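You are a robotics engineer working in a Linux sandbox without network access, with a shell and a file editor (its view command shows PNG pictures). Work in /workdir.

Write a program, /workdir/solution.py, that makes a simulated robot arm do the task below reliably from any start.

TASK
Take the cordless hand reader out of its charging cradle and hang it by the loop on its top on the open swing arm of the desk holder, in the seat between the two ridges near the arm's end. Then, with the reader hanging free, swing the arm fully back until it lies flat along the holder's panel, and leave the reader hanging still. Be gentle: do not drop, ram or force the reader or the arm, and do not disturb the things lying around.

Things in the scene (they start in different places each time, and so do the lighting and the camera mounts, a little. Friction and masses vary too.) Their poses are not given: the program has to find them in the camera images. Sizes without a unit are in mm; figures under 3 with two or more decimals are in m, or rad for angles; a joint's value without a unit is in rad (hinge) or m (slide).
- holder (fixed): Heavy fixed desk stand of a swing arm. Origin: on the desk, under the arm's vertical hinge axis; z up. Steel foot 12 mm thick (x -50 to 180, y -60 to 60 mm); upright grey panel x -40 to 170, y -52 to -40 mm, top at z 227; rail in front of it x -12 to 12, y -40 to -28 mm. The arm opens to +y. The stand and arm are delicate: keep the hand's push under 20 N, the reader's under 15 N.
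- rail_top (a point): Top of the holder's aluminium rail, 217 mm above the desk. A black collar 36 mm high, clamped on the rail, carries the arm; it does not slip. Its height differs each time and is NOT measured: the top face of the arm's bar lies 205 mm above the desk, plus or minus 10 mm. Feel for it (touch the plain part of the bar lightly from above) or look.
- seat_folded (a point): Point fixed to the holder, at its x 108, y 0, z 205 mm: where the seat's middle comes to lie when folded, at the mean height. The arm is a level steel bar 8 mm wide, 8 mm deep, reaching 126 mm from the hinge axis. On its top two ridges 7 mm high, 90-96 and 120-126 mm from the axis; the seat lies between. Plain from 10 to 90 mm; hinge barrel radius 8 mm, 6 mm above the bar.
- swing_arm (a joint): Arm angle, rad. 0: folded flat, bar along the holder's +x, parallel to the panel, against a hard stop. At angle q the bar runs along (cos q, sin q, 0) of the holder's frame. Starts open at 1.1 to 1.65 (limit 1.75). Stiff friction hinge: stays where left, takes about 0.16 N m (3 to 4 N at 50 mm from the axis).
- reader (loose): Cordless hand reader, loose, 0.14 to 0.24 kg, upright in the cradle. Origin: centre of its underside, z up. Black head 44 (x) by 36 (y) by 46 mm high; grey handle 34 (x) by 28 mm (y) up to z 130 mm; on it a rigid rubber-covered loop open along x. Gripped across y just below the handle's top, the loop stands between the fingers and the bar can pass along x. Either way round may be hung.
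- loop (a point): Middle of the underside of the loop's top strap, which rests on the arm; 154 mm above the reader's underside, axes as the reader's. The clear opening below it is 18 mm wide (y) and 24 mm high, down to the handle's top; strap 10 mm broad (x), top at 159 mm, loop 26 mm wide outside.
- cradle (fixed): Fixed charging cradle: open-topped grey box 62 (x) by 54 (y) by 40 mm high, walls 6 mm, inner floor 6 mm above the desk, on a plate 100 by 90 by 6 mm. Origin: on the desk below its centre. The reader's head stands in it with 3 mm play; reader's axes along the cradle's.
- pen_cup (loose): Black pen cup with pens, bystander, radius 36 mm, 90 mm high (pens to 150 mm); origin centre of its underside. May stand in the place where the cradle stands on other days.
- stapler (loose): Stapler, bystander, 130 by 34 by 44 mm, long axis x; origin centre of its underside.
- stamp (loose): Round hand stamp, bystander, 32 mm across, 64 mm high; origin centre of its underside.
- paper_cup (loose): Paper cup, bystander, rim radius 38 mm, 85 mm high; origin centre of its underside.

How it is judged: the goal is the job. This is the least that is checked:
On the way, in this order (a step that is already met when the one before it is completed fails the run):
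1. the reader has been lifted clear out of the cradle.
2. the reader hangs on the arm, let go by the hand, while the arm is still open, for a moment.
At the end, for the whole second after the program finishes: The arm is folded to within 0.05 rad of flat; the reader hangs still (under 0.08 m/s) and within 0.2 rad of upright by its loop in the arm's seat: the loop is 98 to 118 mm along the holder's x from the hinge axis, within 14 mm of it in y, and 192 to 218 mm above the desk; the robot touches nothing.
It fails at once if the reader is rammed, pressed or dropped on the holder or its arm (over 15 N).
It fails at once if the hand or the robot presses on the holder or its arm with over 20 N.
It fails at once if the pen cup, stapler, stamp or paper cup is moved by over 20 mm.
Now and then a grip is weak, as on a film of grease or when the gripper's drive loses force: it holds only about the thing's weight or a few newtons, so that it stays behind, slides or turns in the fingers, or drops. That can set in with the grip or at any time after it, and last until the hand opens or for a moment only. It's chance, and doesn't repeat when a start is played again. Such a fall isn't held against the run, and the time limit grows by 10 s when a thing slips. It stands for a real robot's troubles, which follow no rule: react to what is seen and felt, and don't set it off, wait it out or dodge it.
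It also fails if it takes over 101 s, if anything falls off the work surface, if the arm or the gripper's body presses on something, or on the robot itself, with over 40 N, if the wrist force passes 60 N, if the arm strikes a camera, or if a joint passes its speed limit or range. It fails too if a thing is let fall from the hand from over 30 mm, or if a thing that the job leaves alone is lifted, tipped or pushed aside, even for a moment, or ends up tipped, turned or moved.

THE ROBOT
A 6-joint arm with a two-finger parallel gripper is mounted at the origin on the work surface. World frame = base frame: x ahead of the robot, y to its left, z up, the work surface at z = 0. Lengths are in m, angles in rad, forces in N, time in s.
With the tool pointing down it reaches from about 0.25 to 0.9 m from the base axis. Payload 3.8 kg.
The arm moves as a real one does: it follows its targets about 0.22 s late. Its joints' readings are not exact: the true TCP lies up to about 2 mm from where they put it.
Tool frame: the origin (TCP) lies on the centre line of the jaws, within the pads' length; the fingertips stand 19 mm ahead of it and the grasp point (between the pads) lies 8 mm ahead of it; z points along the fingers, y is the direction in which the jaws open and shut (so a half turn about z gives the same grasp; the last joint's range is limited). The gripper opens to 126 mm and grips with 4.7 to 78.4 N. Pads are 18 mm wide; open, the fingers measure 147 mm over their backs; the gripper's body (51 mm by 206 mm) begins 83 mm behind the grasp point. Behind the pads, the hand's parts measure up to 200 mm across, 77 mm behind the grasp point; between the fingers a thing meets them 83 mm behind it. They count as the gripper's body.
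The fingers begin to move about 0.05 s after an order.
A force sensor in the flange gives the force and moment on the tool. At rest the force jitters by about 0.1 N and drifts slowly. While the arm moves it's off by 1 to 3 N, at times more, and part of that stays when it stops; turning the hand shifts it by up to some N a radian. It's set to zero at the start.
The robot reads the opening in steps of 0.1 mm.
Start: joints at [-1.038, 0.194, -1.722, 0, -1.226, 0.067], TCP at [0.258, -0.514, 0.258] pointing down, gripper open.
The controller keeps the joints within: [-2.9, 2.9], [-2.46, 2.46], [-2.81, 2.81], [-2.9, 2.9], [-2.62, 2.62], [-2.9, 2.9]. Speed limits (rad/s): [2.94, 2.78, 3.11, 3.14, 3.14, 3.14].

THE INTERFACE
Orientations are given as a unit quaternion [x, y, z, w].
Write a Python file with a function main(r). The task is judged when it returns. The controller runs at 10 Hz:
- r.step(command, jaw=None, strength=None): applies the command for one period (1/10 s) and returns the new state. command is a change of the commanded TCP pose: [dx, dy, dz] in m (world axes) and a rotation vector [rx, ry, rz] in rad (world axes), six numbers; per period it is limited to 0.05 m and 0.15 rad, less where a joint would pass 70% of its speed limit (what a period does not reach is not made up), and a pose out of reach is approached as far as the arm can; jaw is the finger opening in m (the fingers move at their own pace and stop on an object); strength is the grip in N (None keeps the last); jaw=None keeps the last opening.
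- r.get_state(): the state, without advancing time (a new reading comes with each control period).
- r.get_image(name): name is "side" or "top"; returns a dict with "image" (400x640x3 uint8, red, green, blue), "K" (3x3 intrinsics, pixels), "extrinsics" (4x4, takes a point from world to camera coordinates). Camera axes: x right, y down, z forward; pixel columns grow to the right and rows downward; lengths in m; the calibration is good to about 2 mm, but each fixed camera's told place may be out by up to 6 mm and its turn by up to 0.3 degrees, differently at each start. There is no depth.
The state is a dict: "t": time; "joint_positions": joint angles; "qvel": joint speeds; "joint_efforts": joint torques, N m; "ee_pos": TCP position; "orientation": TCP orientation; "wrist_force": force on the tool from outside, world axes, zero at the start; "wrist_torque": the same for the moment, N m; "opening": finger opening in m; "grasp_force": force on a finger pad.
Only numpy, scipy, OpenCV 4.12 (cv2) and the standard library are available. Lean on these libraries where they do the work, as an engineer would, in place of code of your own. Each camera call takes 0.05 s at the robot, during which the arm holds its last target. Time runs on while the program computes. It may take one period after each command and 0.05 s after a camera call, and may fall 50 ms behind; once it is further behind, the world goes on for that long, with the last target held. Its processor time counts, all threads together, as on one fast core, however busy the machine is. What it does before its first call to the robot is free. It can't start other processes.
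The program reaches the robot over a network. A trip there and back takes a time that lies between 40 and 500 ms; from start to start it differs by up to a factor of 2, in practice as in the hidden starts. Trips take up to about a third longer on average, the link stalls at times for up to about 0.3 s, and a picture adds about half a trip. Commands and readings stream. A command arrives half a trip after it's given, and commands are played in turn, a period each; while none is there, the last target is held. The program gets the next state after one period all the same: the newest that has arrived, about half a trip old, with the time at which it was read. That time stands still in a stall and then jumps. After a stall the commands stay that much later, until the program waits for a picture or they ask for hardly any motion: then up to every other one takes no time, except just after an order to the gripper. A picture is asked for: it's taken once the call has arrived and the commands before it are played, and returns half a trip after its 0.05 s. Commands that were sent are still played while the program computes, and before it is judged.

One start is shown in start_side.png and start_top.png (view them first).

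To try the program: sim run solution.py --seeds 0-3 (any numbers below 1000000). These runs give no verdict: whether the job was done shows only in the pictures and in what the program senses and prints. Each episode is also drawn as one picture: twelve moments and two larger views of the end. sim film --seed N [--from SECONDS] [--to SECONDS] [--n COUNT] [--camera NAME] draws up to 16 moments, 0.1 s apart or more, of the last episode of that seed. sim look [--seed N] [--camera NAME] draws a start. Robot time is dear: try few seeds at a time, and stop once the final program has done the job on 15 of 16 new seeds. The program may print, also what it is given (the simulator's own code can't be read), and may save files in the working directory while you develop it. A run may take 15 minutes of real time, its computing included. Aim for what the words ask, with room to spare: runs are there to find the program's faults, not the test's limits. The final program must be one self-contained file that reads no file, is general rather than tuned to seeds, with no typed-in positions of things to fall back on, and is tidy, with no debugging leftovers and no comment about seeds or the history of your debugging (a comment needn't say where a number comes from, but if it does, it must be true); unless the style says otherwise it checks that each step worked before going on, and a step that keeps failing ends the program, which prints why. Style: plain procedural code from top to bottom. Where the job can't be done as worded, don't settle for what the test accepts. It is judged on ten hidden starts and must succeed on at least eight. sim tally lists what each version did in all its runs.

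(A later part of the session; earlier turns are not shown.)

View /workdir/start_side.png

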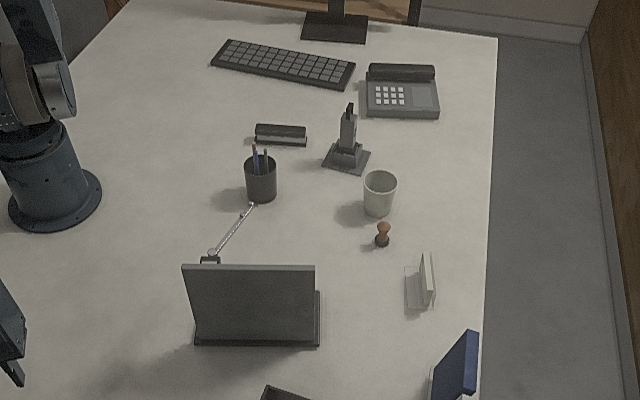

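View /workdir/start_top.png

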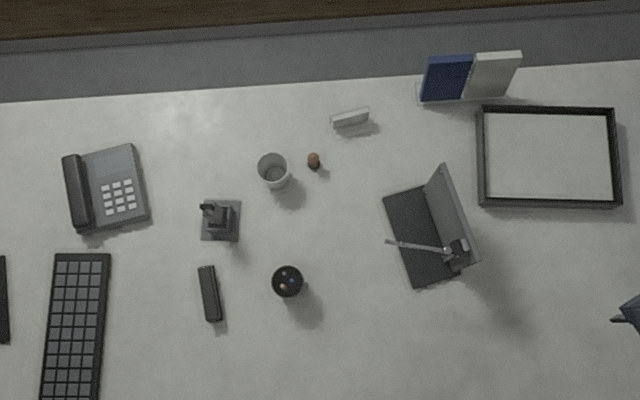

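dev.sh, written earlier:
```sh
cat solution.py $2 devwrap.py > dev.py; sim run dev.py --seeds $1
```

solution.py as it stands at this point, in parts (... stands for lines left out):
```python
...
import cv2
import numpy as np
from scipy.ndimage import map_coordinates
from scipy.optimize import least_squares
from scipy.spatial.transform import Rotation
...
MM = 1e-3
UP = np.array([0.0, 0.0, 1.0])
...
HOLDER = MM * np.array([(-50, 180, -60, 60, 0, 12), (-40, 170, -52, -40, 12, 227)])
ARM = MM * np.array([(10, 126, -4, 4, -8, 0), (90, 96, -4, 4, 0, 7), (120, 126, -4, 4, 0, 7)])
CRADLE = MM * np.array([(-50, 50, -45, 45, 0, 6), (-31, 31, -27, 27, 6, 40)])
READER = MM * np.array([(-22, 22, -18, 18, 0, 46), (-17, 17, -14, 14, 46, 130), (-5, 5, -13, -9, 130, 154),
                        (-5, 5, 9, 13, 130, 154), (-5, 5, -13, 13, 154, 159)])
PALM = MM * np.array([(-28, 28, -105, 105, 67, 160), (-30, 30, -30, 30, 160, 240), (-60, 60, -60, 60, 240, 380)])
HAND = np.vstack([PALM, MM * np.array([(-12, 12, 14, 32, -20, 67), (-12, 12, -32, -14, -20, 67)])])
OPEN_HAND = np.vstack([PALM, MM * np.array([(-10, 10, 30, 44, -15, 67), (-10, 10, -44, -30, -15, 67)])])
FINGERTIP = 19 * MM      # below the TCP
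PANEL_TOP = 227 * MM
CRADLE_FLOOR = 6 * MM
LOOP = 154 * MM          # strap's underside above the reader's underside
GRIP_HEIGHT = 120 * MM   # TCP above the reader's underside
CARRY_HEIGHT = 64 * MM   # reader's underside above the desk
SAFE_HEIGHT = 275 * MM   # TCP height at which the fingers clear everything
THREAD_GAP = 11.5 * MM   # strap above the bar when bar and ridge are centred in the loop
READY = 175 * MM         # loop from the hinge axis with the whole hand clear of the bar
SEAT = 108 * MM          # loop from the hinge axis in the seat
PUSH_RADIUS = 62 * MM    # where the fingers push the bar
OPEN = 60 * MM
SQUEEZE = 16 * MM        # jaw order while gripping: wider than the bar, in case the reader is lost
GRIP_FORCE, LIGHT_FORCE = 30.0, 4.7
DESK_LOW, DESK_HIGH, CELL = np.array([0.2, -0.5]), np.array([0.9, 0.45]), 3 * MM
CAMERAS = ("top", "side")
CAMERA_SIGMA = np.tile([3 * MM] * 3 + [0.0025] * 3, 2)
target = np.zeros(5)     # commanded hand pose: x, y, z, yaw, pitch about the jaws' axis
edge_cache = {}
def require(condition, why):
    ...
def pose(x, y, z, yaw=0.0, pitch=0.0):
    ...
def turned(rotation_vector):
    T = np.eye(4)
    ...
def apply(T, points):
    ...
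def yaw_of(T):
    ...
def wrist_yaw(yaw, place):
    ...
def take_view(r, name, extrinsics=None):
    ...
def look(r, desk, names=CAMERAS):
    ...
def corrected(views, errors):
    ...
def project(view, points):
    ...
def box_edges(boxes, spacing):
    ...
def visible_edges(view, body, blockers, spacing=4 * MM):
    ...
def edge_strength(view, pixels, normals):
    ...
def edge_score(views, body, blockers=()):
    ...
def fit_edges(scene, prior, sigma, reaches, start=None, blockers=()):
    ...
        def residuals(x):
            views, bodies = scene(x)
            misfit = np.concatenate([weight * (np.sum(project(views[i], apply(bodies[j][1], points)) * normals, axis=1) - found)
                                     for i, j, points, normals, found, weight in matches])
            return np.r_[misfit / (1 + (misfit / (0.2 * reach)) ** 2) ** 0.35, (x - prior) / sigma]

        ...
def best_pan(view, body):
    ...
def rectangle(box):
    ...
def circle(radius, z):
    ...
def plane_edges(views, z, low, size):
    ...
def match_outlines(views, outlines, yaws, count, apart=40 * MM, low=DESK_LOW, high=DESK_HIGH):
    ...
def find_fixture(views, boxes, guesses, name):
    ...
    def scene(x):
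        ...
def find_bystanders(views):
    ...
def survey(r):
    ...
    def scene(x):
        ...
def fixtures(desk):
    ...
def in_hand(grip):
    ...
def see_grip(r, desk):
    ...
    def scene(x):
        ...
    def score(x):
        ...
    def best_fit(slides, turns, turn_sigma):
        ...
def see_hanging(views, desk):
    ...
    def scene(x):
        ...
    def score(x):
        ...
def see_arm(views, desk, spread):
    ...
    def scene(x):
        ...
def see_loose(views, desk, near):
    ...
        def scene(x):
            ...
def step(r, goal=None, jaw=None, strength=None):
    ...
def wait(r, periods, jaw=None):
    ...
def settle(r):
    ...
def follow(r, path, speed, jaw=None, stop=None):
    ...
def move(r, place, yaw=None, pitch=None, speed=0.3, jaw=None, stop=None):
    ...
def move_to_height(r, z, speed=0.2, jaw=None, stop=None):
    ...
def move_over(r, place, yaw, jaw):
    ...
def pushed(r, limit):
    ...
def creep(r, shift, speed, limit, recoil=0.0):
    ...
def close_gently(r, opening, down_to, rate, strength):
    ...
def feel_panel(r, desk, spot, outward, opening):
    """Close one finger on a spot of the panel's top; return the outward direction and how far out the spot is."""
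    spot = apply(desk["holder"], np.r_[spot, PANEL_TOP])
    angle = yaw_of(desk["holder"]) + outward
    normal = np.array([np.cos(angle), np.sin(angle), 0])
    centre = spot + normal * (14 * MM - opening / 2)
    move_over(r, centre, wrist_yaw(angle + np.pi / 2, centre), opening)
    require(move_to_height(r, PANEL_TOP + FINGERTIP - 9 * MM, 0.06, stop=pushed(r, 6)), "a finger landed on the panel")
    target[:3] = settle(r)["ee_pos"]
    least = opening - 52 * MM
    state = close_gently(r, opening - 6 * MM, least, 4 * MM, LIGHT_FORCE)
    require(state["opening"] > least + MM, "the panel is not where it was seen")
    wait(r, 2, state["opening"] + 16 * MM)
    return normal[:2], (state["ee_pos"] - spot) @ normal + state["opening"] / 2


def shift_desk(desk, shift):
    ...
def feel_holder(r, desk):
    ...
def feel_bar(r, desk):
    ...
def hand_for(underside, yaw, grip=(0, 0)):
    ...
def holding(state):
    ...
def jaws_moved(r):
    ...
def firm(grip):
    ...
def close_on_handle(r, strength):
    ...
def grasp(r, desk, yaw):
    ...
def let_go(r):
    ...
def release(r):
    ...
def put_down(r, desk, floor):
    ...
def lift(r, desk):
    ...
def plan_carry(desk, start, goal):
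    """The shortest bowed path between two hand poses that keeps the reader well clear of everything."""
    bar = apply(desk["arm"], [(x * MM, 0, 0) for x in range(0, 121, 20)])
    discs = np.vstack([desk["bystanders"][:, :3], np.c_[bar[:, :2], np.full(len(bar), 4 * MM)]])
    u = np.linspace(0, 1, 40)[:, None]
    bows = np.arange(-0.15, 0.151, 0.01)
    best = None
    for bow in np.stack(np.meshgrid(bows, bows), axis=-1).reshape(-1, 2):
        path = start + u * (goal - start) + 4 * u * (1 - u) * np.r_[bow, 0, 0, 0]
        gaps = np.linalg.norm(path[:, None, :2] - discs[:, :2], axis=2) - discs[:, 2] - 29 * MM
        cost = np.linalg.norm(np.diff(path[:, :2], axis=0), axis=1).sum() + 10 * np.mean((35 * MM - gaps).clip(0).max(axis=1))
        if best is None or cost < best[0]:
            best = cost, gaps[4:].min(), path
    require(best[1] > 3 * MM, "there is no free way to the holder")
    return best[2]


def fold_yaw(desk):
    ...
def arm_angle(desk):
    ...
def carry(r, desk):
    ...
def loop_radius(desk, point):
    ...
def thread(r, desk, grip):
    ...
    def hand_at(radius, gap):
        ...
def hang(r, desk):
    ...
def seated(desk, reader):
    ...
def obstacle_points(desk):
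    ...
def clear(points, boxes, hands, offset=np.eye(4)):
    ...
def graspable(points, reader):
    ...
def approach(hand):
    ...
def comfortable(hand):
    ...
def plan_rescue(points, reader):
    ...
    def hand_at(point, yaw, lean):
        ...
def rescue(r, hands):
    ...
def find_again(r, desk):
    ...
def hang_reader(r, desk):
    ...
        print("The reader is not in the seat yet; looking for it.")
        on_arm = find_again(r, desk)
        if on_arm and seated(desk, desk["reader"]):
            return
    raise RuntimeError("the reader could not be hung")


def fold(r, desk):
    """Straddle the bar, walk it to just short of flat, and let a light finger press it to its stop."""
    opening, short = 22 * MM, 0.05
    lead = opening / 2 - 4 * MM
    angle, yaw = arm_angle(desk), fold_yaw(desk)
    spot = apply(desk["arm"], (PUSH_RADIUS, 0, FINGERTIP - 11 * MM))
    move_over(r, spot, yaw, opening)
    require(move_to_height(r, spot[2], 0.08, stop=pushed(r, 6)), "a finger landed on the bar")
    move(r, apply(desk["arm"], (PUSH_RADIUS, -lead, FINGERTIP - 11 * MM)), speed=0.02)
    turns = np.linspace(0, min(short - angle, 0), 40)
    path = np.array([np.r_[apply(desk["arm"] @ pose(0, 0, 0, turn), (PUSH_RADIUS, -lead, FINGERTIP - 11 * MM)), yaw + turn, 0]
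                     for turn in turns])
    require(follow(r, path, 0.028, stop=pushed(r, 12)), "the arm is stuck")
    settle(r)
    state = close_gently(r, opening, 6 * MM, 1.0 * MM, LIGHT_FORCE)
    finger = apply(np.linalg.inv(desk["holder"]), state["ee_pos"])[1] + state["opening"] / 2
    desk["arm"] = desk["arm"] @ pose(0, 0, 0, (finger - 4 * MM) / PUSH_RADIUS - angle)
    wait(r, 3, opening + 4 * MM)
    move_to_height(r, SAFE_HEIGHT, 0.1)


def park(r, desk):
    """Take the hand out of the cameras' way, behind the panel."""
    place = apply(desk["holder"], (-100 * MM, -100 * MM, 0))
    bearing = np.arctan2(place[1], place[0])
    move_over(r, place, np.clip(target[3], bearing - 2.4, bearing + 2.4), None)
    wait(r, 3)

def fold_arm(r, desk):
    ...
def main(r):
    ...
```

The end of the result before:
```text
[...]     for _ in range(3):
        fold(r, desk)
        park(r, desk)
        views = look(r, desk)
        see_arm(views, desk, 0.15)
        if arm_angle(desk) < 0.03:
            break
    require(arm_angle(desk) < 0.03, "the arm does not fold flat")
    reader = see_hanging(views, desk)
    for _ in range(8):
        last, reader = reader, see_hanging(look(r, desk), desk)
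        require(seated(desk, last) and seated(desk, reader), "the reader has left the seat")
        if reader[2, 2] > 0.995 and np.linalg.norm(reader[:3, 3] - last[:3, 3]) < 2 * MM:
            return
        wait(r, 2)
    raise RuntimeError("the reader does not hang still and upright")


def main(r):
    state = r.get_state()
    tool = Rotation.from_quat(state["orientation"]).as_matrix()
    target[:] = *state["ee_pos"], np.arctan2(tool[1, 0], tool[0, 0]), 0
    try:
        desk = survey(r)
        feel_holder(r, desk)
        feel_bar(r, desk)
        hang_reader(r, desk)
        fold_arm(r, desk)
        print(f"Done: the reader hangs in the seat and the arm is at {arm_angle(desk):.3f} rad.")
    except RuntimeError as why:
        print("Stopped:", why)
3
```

```bash
cd /workdir; cat > t8.py <<'E'
import pickle,glob,itertools,numpy as np,types
import solution as S
out={}
for f in glob.glob('logs/*.pkl'):
    L,_=pickle.load(open(f,'rb'))
    for n,g in itertools.groupby(L,lambda l:l[2]):
        g=list(g)
        for k in('feel_panel/move_to_height','grasp/move_to_height','fold/move_to_height','fold/follow','put_down/follow'):
            if k in n and (g[-1][0][2]<=g[0][0][2]+1e-6):
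                F=np.array([l[1]['wrist_force'] for l in g]); out.setdefault(k,[]).append((np.linalg.norm(F-F[0],axis=1).max(),max(l[1]['grasp_force'] for l in g)))
for k,v in out.items(): print(k,np.max(v,0).round(1))
# detection margins
mm=S.cv2.minMaxLoc; rec=[]
def m(b): r=mm(b); rec.append(round(r[1],2)); return r
S.cv2.minMaxLoc=m
for f in sorted(glob.glob('data/c*.pkl')):
    d=pickle.load(open(f,'rb')); desk=S.survey(types.SimpleNamespace(get_image=lambda n:d[n][1])); V=desk['first_views']; rec.clear()
    S.match_outlines(V,[S.circle(.037,.087)],[0],3,.06); S.match_outlines(V,[S.circle(.016,.008),S.circle(.013,.055)],[0],2)
    print(rec,S.graspable(S.obstacle_points(desk),desk['reader']))
E
OMP_NUM_THREADS=1 python3 t8.py
```

```text
feel_panel/move_to_height [2.3 0. ]
grasp/move_to_height [2.2 0. ]
fold/move_to_height [2. 0.]
fold/follow [11.6  1.6]
put_down/follow [ 1.5 35. ]
[1.3, 1.28, 0.55, 1.64, 0.81] True
[1.29, 1.24, 0.54, 1.72, 0.86] True
[1.44, 1.22, 0.63, 1.19, 0.85] True
[1.26, 1.24, 0.61, 1.5, 0.98] True
[1.32, 1.23, 0.48, 1.95, 0.93] True
[1.38, 1.29, 0.61, 1.97, 0.81] True
[1.3, 1.14, 0.44, 1.99, 0.93] True
[1.19, 1.02, 0.51, 1.89, 0.89] True
[1.28, 1.09, 0.55, 1.58, 0.89] True
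[1.27, 1.05, 0.43, 2.01, 0.94] True
[1.24, 1.08, 0.47, 1.76, 0.76] True
[1.26, 0.99, 0.45, 2.09, 0.75] True
[1.33, 1.3, 0.44, 1.7, 0.82] True
[1.3, 1.09, 0.5, 1.96, 1.39] True
[1.24, 1.14, 0.53, 1.84, 0.77] True
[1.22, 1.11, 0.5, 1.9, 1.05] True
```

```bash
cd /workdir; python3 - <<'E'
s=open('solution.py').read()
def rep(a,b):
    global s
    assert a in s,a
    s=s.replace(a,b)
def between(a,b,new):
    global s
    i=s.index(a); j=s.index(b,i); s=s[:i]+new+s[j:]
between('def fold(','def park','''def fold(r, desk):
    """Straddle the bar, walk it to just short of flat, and let a light finger press it to its stop."""
    opening, short, half_bar = 22 * MM, 0.05, 4 * MM
    angle, yaw = arm_angle(desk), fold_yaw(desk)
    astride = np.array([PUSH_RADIUS, 0, FINGERTIP - 11 * MM])
    pushing = astride - (0, opening / 2 - half_bar, 0)
    spot = apply(desk["arm"], astride)
    move_over(r, spot, yaw, opening)
    require(move_to_height(r, spot[2], 0.08, stop=pushed(r, 7)), "a finger landed on the bar")
    move(r, apply(desk["arm"], pushing), speed=0.02)
    path = np.array([np.r_[apply(desk["arm"] @ pose(0, 0, 0, turn), pushing), yaw + turn, 0]
                     for turn in np.linspace(0, min(short - angle, 0), 40)])
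    # The wrist sensor drifts as the hand turns, so the pad's force is the guard here.
    require(follow(r, path, 0.028, stop=lambda state: state["grasp_force"] > 5), "the arm is stuck")
    settle(r)
    state = close_gently(r, opening, 6 * MM, MM, LIGHT_FORCE)
    finger = apply(np.linalg.inv(desk["holder"]), state["ee_pos"])[1] + state["opening"] / 2
    desk["arm"] = desk["arm"] @ pose(0, 0, 0, (finger - half_bar) / PUSH_RADIUS - angle)
    wait(r, 3, opening + 4 * MM)
    move_to_height(r, SAFE_HEIGHT, 0.1)


''')
rep("stop=pushed(r, 6))","stop=pushed(r, 7))")
rep('''    target[:3] = settle(r)["ee_pos"]
''','''    target[:3] = settle(r)["ee_pos"]        # keep the commanded place in step with the readings
''')
rep('''            misfit = np.concatenate([weight * (np.sum(project(views[i], apply(bodies[j][1], points)) * normals, axis=1) - found)
                                     for i, j, points, normals, found, weight in matches])
''','''            misfit = np.concatenate([
                weight * (np.sum(project(views[i], apply(bodies[j][1], points)) * normals, axis=1) - found)
                for i, j, points, normals, found, weight in matches])
''')
rep('''        cost = np.linalg.norm(np.diff(path[:, :2], axis=0), axis=1).sum() + 10 * np.mean((35 * MM - gaps).clip(0).max(axis=1))
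''','''        length = np.linalg.norm(np.diff(path[:, :2], axis=0), axis=1).sum()
        cost = length + 10 * np.mean((35 * MM - gaps).clip(0).max(axis=1))
''')
open('solution.py','w').write(s)
E
sed -n 300,530p solution.py; sh dev.sh 10; sh dev.sh 12-15
```

```text
def in_hand(grip):
    """The reader's pose in the hand's frame after it has slid down by grip[0] and turned by grip[1]."""
    return pose(0, 0, 0, 0, grip[1]) @ pose(0, 0, -GRIP_HEIGHT - grip[0])


def see_grip(r, desk):
    """How far the held reader has slid and turned in the fingers, or None if it isn't seen there."""
    state = settle(r)
    if not holding(state):
        return None
    views = look(r, desk, ["side"])
    hand = pose(*state["ee_pos"], *target[3:])
    blockers = [(HAND, hand), *fixtures(desk)]

    def scene(x):
        return views, [(READER, hand @ in_hand(x) @ pose(*x[2:], 0))]

    def score(x):
        return edge_score(views, scene(x)[1][0], blockers)

    def best_fit(slides, turns, turn_sigma):
        guess = max((np.array([slide, turn, 0, 0]) for slide in slides for turn in turns), key=score)
        return fit_edges(scene, guess, np.array([5 * MM, turn_sigma, 0.2 * MM, MM]), (3, 2, 1.5), blockers=blockers)

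    # One camera confuses a small turn with a slide, so a turn has to fit clearly better.
    x = best_fit(MM * np.arange(-6, 62, 2), [0], 1e-4)
    tilted = best_fit(x[0] + MM * np.arange(-16, 17, 4), np.arange(-0.5, 0.51, 0.1), 0.05)
    if abs(tilted[1]) > 0.1 and score(tilted) > score(x) + 0.08:
        x = tilted
    return (max(x[0], 0), x[1]) if score(x) > 0.25 else None


def see_hanging(views, desk):
    """The pose of the reader if it is seen to hang on the arm, else None."""
    blockers = [*fixtures(desk), (HAND, pose(*target))]

    def scene(x):
        return views, [(READER, desk["arm"] @ pose(*x[:3]) @ turned(x[3:]) @ pose(0, 0, -LOOP))]

    def score(x):
        return edge_score(views, scene(x)[1][0], blockers)

    on_bar = [(radius, 0, 0) for radius in (*range(70, 86, 3), *range(102, 115, 3))]
    on_ridge = [(radius, 0, 7) for radius in (91, 93, 95, 121, 123, 125)]
    x = max((np.r_[MM * np.array(place), 0, 0, 0] for place in on_bar + on_ridge), key=score)
    x = fit_edges(scene, x, np.array([5 * MM, 2 * MM, 0.2 * MM, 0.03, 0.03, 0.1]), (4, 3, 2, 1.5), blockers=blockers)
    return scene(x)[1][0][1] if score(x) > 0.35 else None


def see_arm(views, desk, spread):
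    """Update the arm's angle, looking up to spread to either side of where it was."""
    blockers = [(HOLDER, desk["holder"]), (HAND, pose(*target))]

    def scene(x):
        return views, [(ARM, desk["arm"] @ pose(0, 0, 0, x[0]))]

    x = max(np.arange(-spread, spread, 0.015)[:, None], key=lambda x: edge_score(views, scene(x)[1][0], blockers))
    x = fit_edges(scene, x, np.array([0.05]), (2, 1.5), blockers=blockers)
    desk["arm"] = scene(x)[1][0][1]


def see_loose(views, desk, near):
    """The pose of the reader if it is seen in the cradle, or standing or lying about a place; else None."""
    changes = [dict(view, log=view["log"] - first["log"]) for view, first in zip(views, desk["first_views"])]
    region = near[:2] - 0.18, near[:2] + 0.18
    quarter = pose(0, 0, 0, np.pi / 2)
    guesses = [(desk["cradle"] @ pose(0, 0, CRADLE_FLOOR), np.eye(4))]
    for x, y, yaw in match_outlines(changes, [rectangle(box) for box in READER[[0, 1, 4]]],
                                    np.arange(0, np.pi, 0.15), 2, 20 * MM, *region):
        guesses += [(pose(x, y, 0, yaw + turn), np.eye(4)) for turn in (0, np.pi / 2)]
    lying = MM * np.array([(0, 46, -20, 20, 0, 40), (46, 130, -15, 15, 0, 34)])
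    for x, y, yaw in match_outlines(changes, [rectangle(box) for box in lying],
                                    np.arange(-np.pi, np.pi, 0.08), 3, 20 * MM, *region):
        guesses += [(pose(x, y, 22 * MM, yaw, np.pi / 2), np.eye(4)), (pose(x, y, 18 * MM, yaw, np.pi / 2), quarter)]
    blockers, fits = fixtures(desk), []
    for T, side in guesses:
        def scene(x):
            return views, [(READER, pose(*x[:3]) @ T @ turned(x[3:]) @ side)]
        x = fit_edges(scene, np.zeros(6), np.array([5 * MM, 5 * MM, MM, 0.03, 0.03, 0.1]), (4, 3, 2, 1.5), blockers=blockers)
        body, = scene(x)[1]
        fits.append((edge_score(views, body, blockers), body[1]))
    score, T = max(fits, key=lambda fit: fit[0])
    return T if score > 0.4 else None


# ---------------------------------------------------------------- motion

def step(r, goal=None, jaw=None, strength=None):
    goal = target.copy() if goal is None else goal
    turn = Rotation.from_matrix(pose(*goal)[:3, :3] @ pose(*target)[:3, :3].T).as_rotvec()
    command = np.r_[goal[:3] - target[:3], turn]
    target[:] = goal
    return r.step(command, jaw=jaw, strength=strength)


def wait(r, periods, jaw=None):
    for _ in range(periods):
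        state = step(r, jaw=jaw)
    return state


def settle(r):
    """Wait until the arm has caught up with its target and stands."""
    state = step(r)
    for _ in range(15):
        last, state = state, step(r)
        if (state["t"] > last["t"] and np.linalg.norm(state["ee_pos"] - last["ee_pos"]) < 0.25 * MM
                and np.linalg.norm(state["ee_pos"] - target[:3]) < 3 * MM):
            break
    return state


def follow(r, path, speed, jaw=None, stop=None):
    """Ease along a dense path of hand poses, at up to speed; return False if stop(state) cut it short."""
    legs = np.diff(path, axis=0)
    times = np.r_[0, np.cumsum(np.maximum(np.linalg.norm(legs[:, :3], axis=1) / speed,
                                          np.linalg.norm(legs[:, 3:], axis=1) / 1.2) + 1e-9)]
    for u in np.linspace(0, 1, int(15 * times[-1]) + 4)[1:]:
        at = times[-1] * u * u * (3 - 2 * u)
        state = step(r, np.array([np.interp(at, times, column) for column in path.T]), jaw)
        if stop and stop(state):
            return False
    return True


def move(r, place, yaw=None, pitch=None, speed=0.3, jaw=None, stop=None):
    goal = np.r_[place, target[3] if yaw is None else yaw, target[4] if pitch is None else pitch]
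    return follow(r, np.array([target, goal]), speed, jaw, stop)


def move_to_height(r, z, speed=0.2, jaw=None, stop=None):
    return move(r, np.r_[target[:2], z], speed=speed, jaw=jaw, stop=stop)


def move_over(r, place, yaw, jaw):
    """Rise to the safe height and go above a place."""
    if target[2] < SAFE_HEIGHT - MM:
        move_to_height(r, SAFE_HEIGHT)
    move(r, np.r_[place[:2], SAFE_HEIGHT], yaw, 0, jaw=jaw)


def pushed(r, limit):
    """A stop condition: the wrist force has changed by over limit since now."""
    rest = r.get_state()["wrist_force"]
    return lambda state: np.linalg.norm(state["wrist_force"] - rest) > limit


def creep(r, shift, speed, limit, recoil=0.0):
    """Move slowly by shift and return None, or return the state at which the hand met something.

    That is a move of the jaws, or a force over limit (more if sideways), from which the hand backs off by recoil.
    """
    opening = r.get_state()["opening"]
    state = settle(r)
    rest = (state["wrist_force"] + step(r)["wrist_force"]) / 2
    left = max(1, int(np.ceil(10 * np.linalg.norm(shift) / speed)))
    stride, way = np.r_[shift / left, 0, 0], shift / (np.linalg.norm(shift) + 1e-9)
    fresh = True
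    while left > -3:                        # three more periods, for the arm's lag
        last, state = state, step(r, target + stride * (fresh and left > 0))
        left -= fresh
        fresh = state["t"] > last["t"]      # don't push on while the link stalls
        force = state["wrist_force"] - rest
        if abs(state["opening"] - opening) > MM:
            return state
        if max(-force @ way, 0.6 * np.linalg.norm(force)) > limit:
            if recoil:
                step(r, target + np.r_[force / np.linalg.norm(force) * recoil, 0, 0])
            return state
        rest += 0.1 * force                 # follow the sensor's drift
    return None


def close_gently(r, opening, down_to, rate, strength):
    """Close the jaws by rate per period until something has stopped them or they are at down_to."""
    while True:
        opening = max(opening - rate, down_to)
        state = step(r, jaw=opening, strength=strength)
        if opening == down_to or (state["grasp_force"] > 3 and state["opening"] > opening + rate):
            return wait(r, 4, down_to)


# ---------------------------------------------------------------- the job

def feel_panel(r, desk, spot, outward, opening):
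    """Close one finger on a spot of the panel's top; return the outward direction and how far out the spot is."""
    spot = apply(desk["holder"], np.r_[spot, PANEL_TOP])
    angle = yaw_of(desk["holder"]) + outward
    normal = np.array([np.cos(angle), np.sin(angle), 0])
    centre = spot + normal * (14 * MM - opening / 2)
    move_over(r, centre, wrist_yaw(angle + np.pi / 2, centre), opening)
    require(move_to_height(r, PANEL_TOP + FINGERTIP - 9 * MM, 0.06, stop=pushed(r, 7)), "a finger landed on the panel")
    target[:3] = settle(r)["ee_pos"]        # keep the commanded place in step with the readings
    least = opening - 52 * MM
    state = close_gently(r, opening - 6 * MM, least, 4 * MM, LIGHT_FORCE)
    require(state["opening"] > least + MM, "the panel is not where it was seen")
    wait(r, 2, state["opening"] + 16 * MM)
    return normal[:2], (state["ee_pos"] - spot) @ normal + state["opening"] / 2


def shift_desk(desk, shift):
    for name in ("holder", "arm", "cradle", "reader"):
        desk[name] = pose(*shift, 0) @ desk[name]
    for name in CAMERAS:
        desk["extrinsics"][name] = desk["extrinsics"][name] @ pose(*-shift, 0)
    desk["bystanders"][:, :2] += shift


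def feel_holder(r, desk):
    """Shift what was seen to where the fingers feel the panel's back face and its corner."""
    back, out = feel_panel(r, desk, (60 * MM, -52 * MM), -np.pi / 2, 70 * MM)
    shift_desk(desk, back * out)
    corner, out = feel_panel(r, desk, (-40 * MM, -40 * MM), 5 * np.pi / 6, 100 * MM)
    shift_desk(desk, np.linalg.solve([back, corner], [0, out]))


def feel_bar(r, desk):
    """Touch the plain part of the bar from above and set its height."""
    spot = apply(desk["arm"], (55 * MM, 0, FINGERTIP))
    move_over(r, spot, wrist_yaw(yaw_of(desk["arm"]) + np.pi / 2, spot), 0)
    move_to_height(r, spot[2] + 8 * MM, 0.1)
    touch = creep(r, -14 * MM * UP, 3.5 * MM, 1.5, 10 * MM)
    require(touch, "the bar is not where it was seen")
    desk["arm"][2, 3] = touch["ee_pos"][2] - FINGERTIP


def hand_for(underside, yaw, grip=(0, 0)):
    """The hand pose that holds the reader upright with its underside at a place."""
    return np.r_[np.asarray(underside) + (GRIP_HEIGHT + grip[0]) * UP, yaw, -grip[1]]


seed 10: ran (62.93 s, 2.63 s of it while the program computed)
  peaks (forces smoothed over 0.04 s; joint_speed as a share of its limit): {'wrist_N': 11.57, 'joint_speed': 0.37}
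  printed:
    Done: the reader hangs in the seat and the arm is at -0.005 rad.
    log /workdir/logs/4979371527.pkl
seed 10 drawn, picture: /workdir/pics/film_41_10.png
1 run
seed 12: ran (62.03 s, 2.7 s of it while the program computed)
  peaks (forces smoothed over 0.04 s; joint_speed as a share of its limit): {'wrist_N': 11.57, 'joint_speed': 0.39}
  printed:
    Done: the reader hangs in the seat and the arm is at 0.002 rad.
    log /workdir/logs/5028049206.pkl
seed 13: ran (56.84 s, 2.06 s of it while the program computed)
  peaks (forces smoothed over 0.04 s; joint_speed as a share of its limit): {'wrist_N': 11.53, 'joint_speed': 0.38}
  printed:
    Done: the reader hangs in the seat and the arm is at -0.000 rad.
    log /workdir/logs/5025784514.pkl
seed 14: ran (63.69 s, 1.65 s of it while the program computed)
  peaks (forces smoothed over 0.04 s; joint_speed as a share of its limit): {'wrist_N': 11.44, 'joint_speed': 0.32}
  printed:
    Done: the reader hangs in the seat and the arm is at -0.006 rad.
    log /workdir/logs/5028898709.pkl
seed 15: ran (63.09 s, 2.83 s of it while the program computed)
  peaks (forces smoothed over 0.04 s; joint_speed as a share of its limit): {'wrist_N': 10.98, 'joint_speed': 0.37}
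  printed:
    Done: the reader hangs in the seat and the arm is at -0.001 rad.
    log /workdir/logs/5031610212.pkl
seed 12 drawn, picture: /workdir/pics/film_45_12.png
seed 13 drawn, picture: /workdir/pics/film_45_13.png
seed 14 drawn, picture: /workdir/pics/film_45_14.png
seed 15 drawn, picture: /workdir/pics/film_45_15.png
4 run
```

```bash
cd /workdir; sim run solution.py --seeds 100-107
```

```text
seed 100: ran (62.08 s, 2.51 s of it while the program computed)
  peaks (forces smoothed over 0.04 s; joint_speed as a share of its limit): {'wrist_N': 11.3, 'joint_speed': 0.37}
  printed:
    Done: the reader hangs in the seat and the arm is at -0.003 rad.
seed 101: ran (61.46 s, 2.63 s of it while the program computed)
  peaks (forces smoothed over 0.04 s; joint_speed as a share of its limit): {'wrist_N': 11.56, 'joint_speed': 0.39}
  printed:
    Done: the reader hangs in the seat and the arm is at -0.000 rad.
seed 102: ran (62.08 s, 2.19 s of it while the program computed)
  peaks (forces smoothed over 0.04 s; joint_speed as a share of its limit): {'wrist_N': 11.55, 'joint_speed': 0.38}
  printed:
    Done: the reader hangs in the seat and the arm is at -0.002 rad.
seed 103: ran (62.7 s, 2.76 s of it while the program computed)
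  peaks (forces smoothed over 0.04 s; joint_speed as a share of its limit): {'wrist_N': 11.16, 'joint_speed': 0.42}
  printed:
    Done: the reader hangs in the seat and the arm is at -0.003 rad.
seed 104: ran (59.09 s, 2.12 s of it while the program computed)
  peaks (forces smoothed over 0.04 s; joint_speed as a share of its limit): {'wrist_N': 11.07, 'joint_speed': 0.38}
  printed:
    Done: the reader hangs in the seat and the arm is at 0.001 rad.
seed 105: ran (62.33 s, 1.96 s of it while the program computed)
  peaks (forces smoothed over 0.04 s; joint_speed as a share of its limit): {'wrist_N': 11.36, 'joint_speed': 0.38}
  printed:
    Done: the reader hangs in the seat and the arm is at 0.003 rad.
seed 106: ran (62.67 s, 2.88 s of it while the program computed)
  peaks (forces smoothed over 0.04 s; joint_speed as a share of its limit): {'wrist_N': 10.99, 'joint_speed': 0.37}
  printed:
    Done: the reader hangs in the seat and the arm is at -0.005 rad.
seed 107: ran (61.18 s, 2.33 s of it while the program computed)
  peaks (forces smoothed over 0.04 s; joint_speed as a share of its limit): {'wrist_N': 11.0, 'joint_speed': 0.36}
  printed:
    Done: the reader hangs in the seat and the arm is at 0.000 rad.
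seed 100 drawn, picture: /workdir/pics/film_53_100.png
seed 101 drawn, picture: /workdir/pics/film_53_101.png
seed 102 drawn, picture: /workdir/pics/film_53_102.png
seed 103 drawn, picture: /workdir/pics/film_53_103.png
seed 104 drawn, picture: /workdir/pics/film_53_104.png
seed 105 drawn, picture: /workdir/pics/film_53_105.png
seed 106 drawn, picture: /workdir/pics/film_53_106.png
seed 107 drawn, picture: /workdir/pics/film_53_107.png
8 run
```

```bash
cd /workdir; sim run solution.py --seeds 108-115
```

View /workdir/pics/film_53_103.png

```text
seed 108: ran (60.48 s, 2.89 s of it while the program computed)
  peaks (forces smoothed over 0.04 s; joint_speed as a share of its limit): {'wrist_N': 11.3, 'joint_speed': 0.38}
  printed:
    Done: the reader hangs in the seat and the arm is at 0.004 rad.
seed 109: ran (61.88 s, 2.69 s of it while the program computed)
  peaks (forces smoothed over 0.04 s; joint_speed as a share of its limit): {'wrist_N': 11.27, 'joint_speed': 0.39}
  printed:
    Done: the reader hangs in the seat and the arm is at -0.001 rad.
seed 110: ran (60.8 s, 1.89 s of it while the program computed)
  peaks (forces smoothed over 0.04 s; joint_speed as a share of its limit): {'wrist_N': 11.26, 'joint_speed': 0.38}
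  printed:
    Done: the reader hangs in the seat and the arm is at -0.000 rad.
seed 111: ran (63.28 s, 1.56 s of it while the program computed)
  peaks (forces smoothed over 0.04 s; joint_speed as a share of its limit): {'wrist_N': 11.4, 'joint_speed': 0.42}
  printed:
    Done: the reader hangs in the seat and the arm is at 0.001 rad.
seed 112: ran (58.14 s, 2.46 s of it while the program computed)
  peaks (forces smoothed over 0.04 s; joint_speed as a share of its limit): {'wrist_N': 11.38, 'joint_speed': 0.38}
  printed:
    Done: the reader hangs in the seat and the arm is at 0.001 rad.
seed 113: ran (63.2 s, 2.59 s of it while the program computed)
  peaks (forces smoothed over 0.04 s; joint_speed as a share of its limit): {'wrist_N': 11.4, 'joint_speed': 0.32}
  printed:
    Done: the reader hangs in the seat and the arm is at -0.002 rad.
seed 114: ran (65.13 s, 3.17 s of it while the program computed)
  peaks (forces smoothed over 0.04 s; joint_speed as a share of its limit): {'wrist_N': 11.33, 'joint_speed': 0.34}
  printed:
    Done: the reader hangs in the seat and the arm is at 0.005 rad.
seed 115: ran (61.6 s, 3.18 s of it while the program computed)
  peaks (forces smoothed over 0.04 s; joint_speed as a share of its limit): {'wrist_N': 11.15, 'joint_speed': 0.4}
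  printed:
    Done: the reader hangs in the seat and the arm is at 0.001 rad.
seed 108 drawn, picture: /workdir/pics/film_61_108.png
seed 109 drawn, picture: /workdir/pics/film_61_109.png
seed 110 drawn, picture: /workdir/pics/film_61_110.png
seed 111 drawn, picture: /workdir/pics/film_61_111.png
seed 112 drawn, picture: /workdir/pics/film_61_112.png
seed 113 drawn, picture: /workdir/pics/film_61_113.png
seed 114 drawn, picture: /workdir/pics/film_61_114.png
seed 115 drawn, picture: /workdir/pics/film_61_115.png
8 run
```

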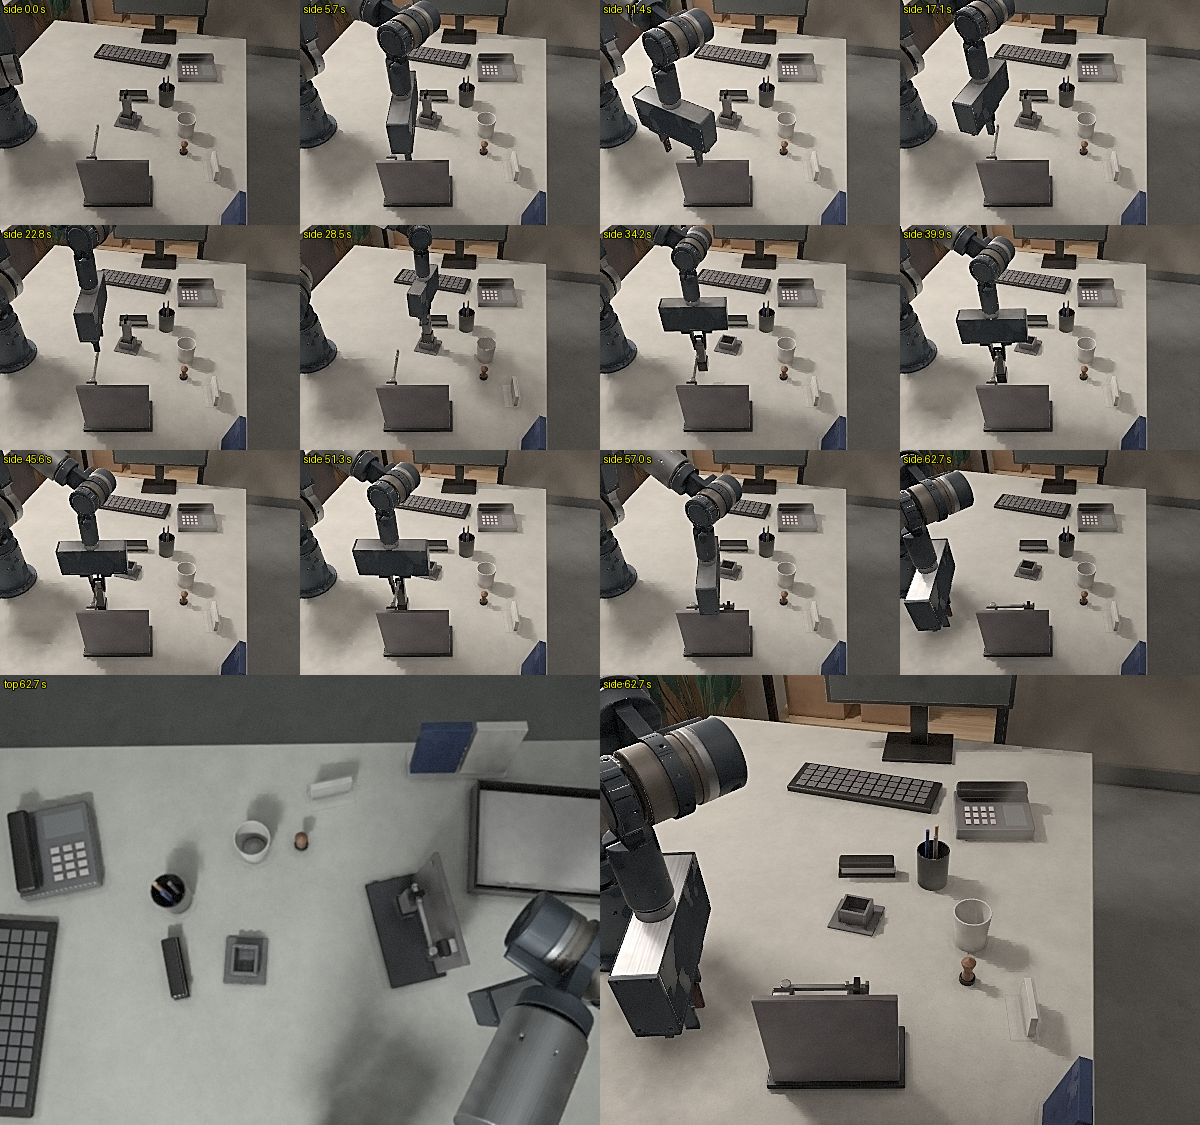

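```bash
cd /workdir; python3 -c "
import cv2,glob,numpy as np
ims=[cv2.imread(glob.glob(f'pics/film_*_{s}.png')[0])[760:1080,100:540] for s in range(100,116)]
cv2.imwrite('z.png',np.vstack([np.hstack(ims[k:k+4]) for k in range(0,16,4)]))"; sim tally | tail -30; grep -n "print\|open(" solution.py
```

View /workdir/z.png

```text
versions 1-10: 30 runs
version 11, dev_1.py: 1 runs, on seeds 1; peak wrist force 18 N, highest fall 15 mm, largest shift of a thing to be left alone 0 mm
version 12, dev_5.py: 1 runs, on seeds 5; peak wrist force 12 N, highest fall 0 mm, largest shift of a thing to be left alone 0 mm
version 13, dev_2.py: 1 runs, on seeds 2; peak wrist force 16 N, highest fall 0 mm, largest shift of a thing to be left alone 0 mm
version 14, dev_7.py: 1 runs, on seeds 7; peak wrist force 24 N, highest fall 0 mm, largest shift of a thing to be left alone 0 mm
version 15, dev_7.py: 1 runs, on seeds 7; peak wrist force 11 N, highest fall 0 mm, largest shift of a thing to be left alone 0 mm
version 16, dev_8.py: 1 runs, on seeds 8; peak wrist force 11 N, highest fall 0 mm, largest shift of a thing to be left alone 0 mm
version 17, dev_9.py: 1 runs, on seeds 9; peak wrist force 39 N, highest fall 16 mm, largest shift of a thing to be left alone 0 mm
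version 18, dev_9.py: 1 runs, on seeds 9; peak wrist force 11 N, highest fall 0 mm, largest shift of a thing to be left alone 0 mm
version 19, dev_11.py: 1 runs, on seeds 11; peak wrist force 11 N, highest fall 16 mm, largest shift of a thing to be left alone 0 mm
version 20, dev_10.py: 1 runs, on seeds 10; peak wrist force 21 N, highest fall 0 mm, largest shift of a thing to be left alone 0 mm
version 21, dev.py: 5 runs, on seeds 10,12-15; peak wrist force 12 N, highest fall 0 mm, largest shift of a thing to be left alone 0 mm
version 22, solution.py as it stands: 16 runs, on seeds 100-115; peak wrist force 12 N, highest fall 0 mm, largest shift of a thing to be left alone 0 mm
817:        print("The reader is not in the seat yet; looking for it.")
884:        print(f"Done: the reader hangs in the seat and the arm is at {arm_angle(desk):.3f} rad.")
886:        print("Stopped:", why)
```

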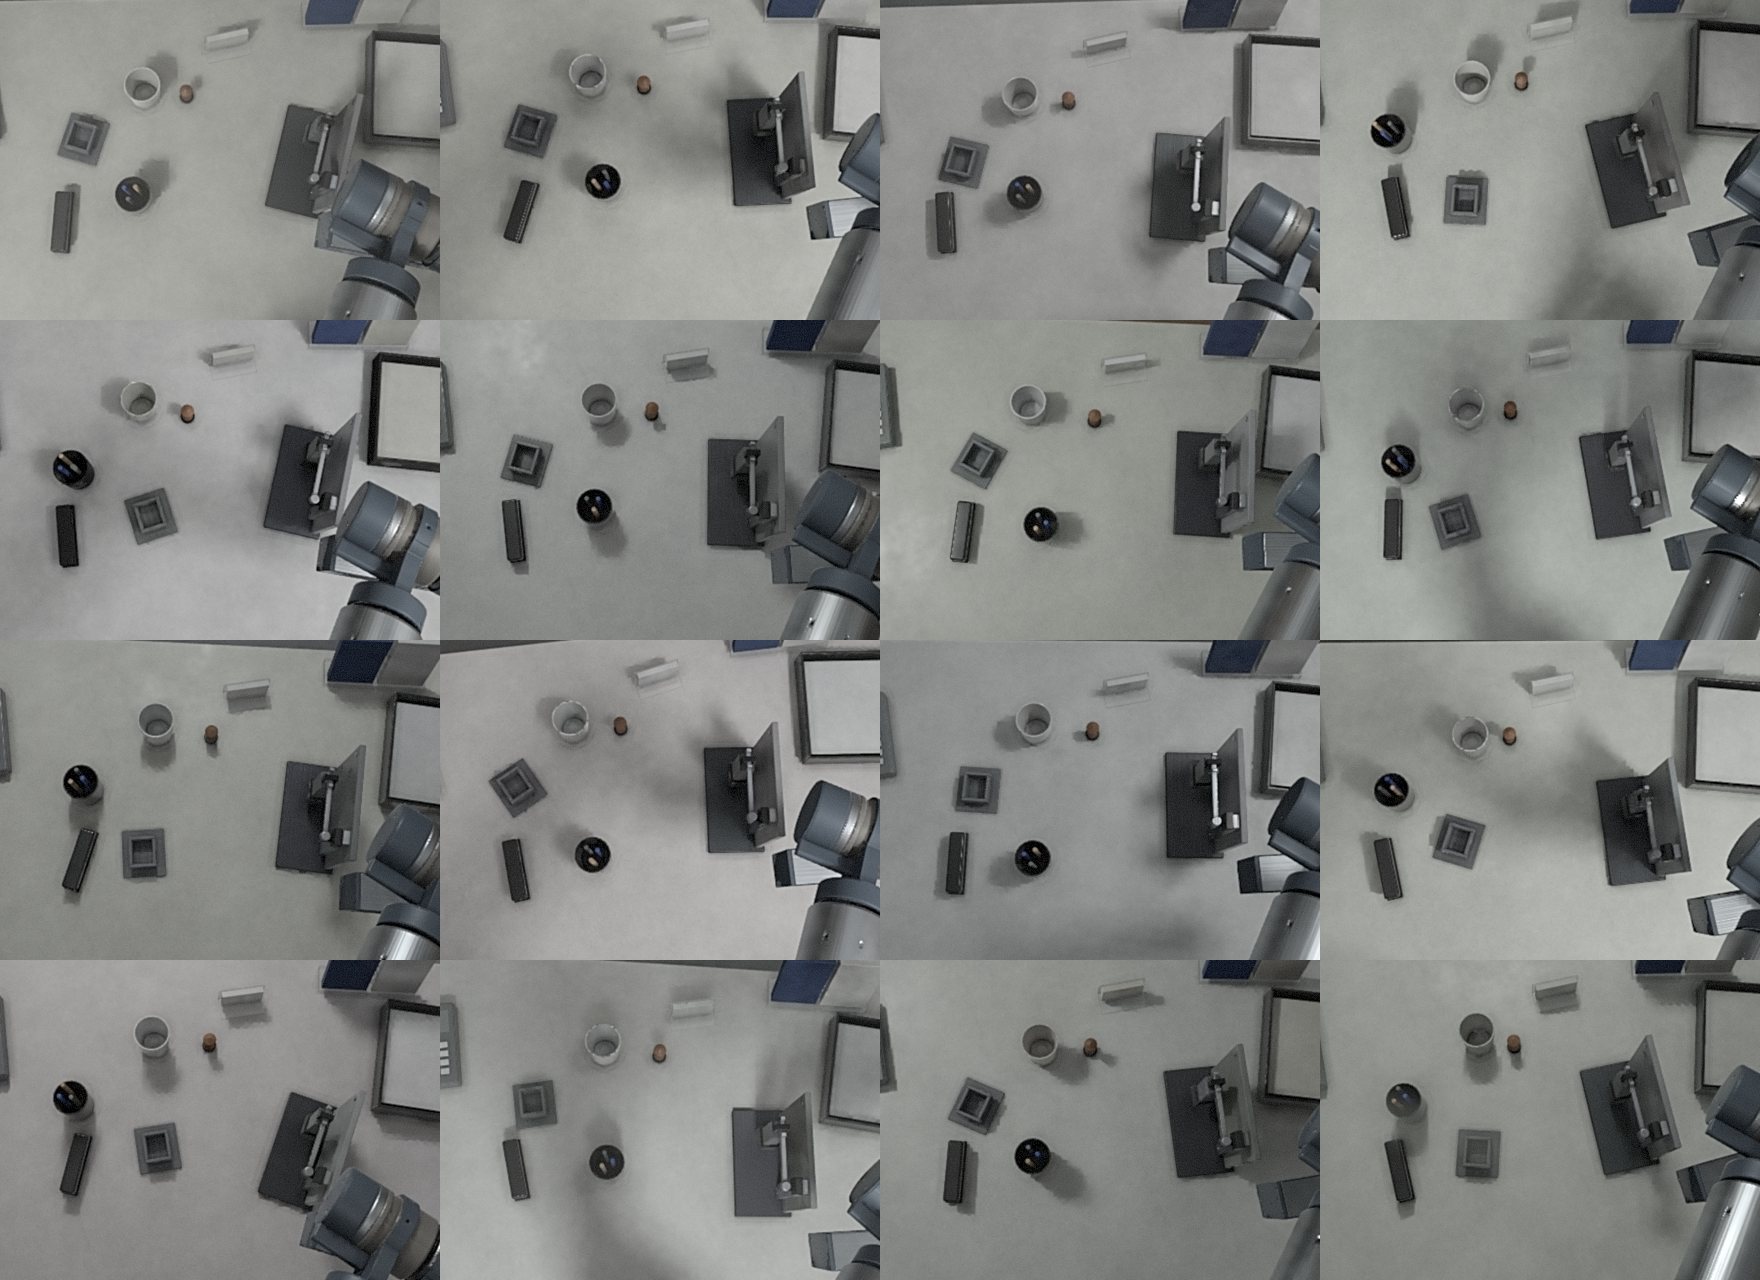

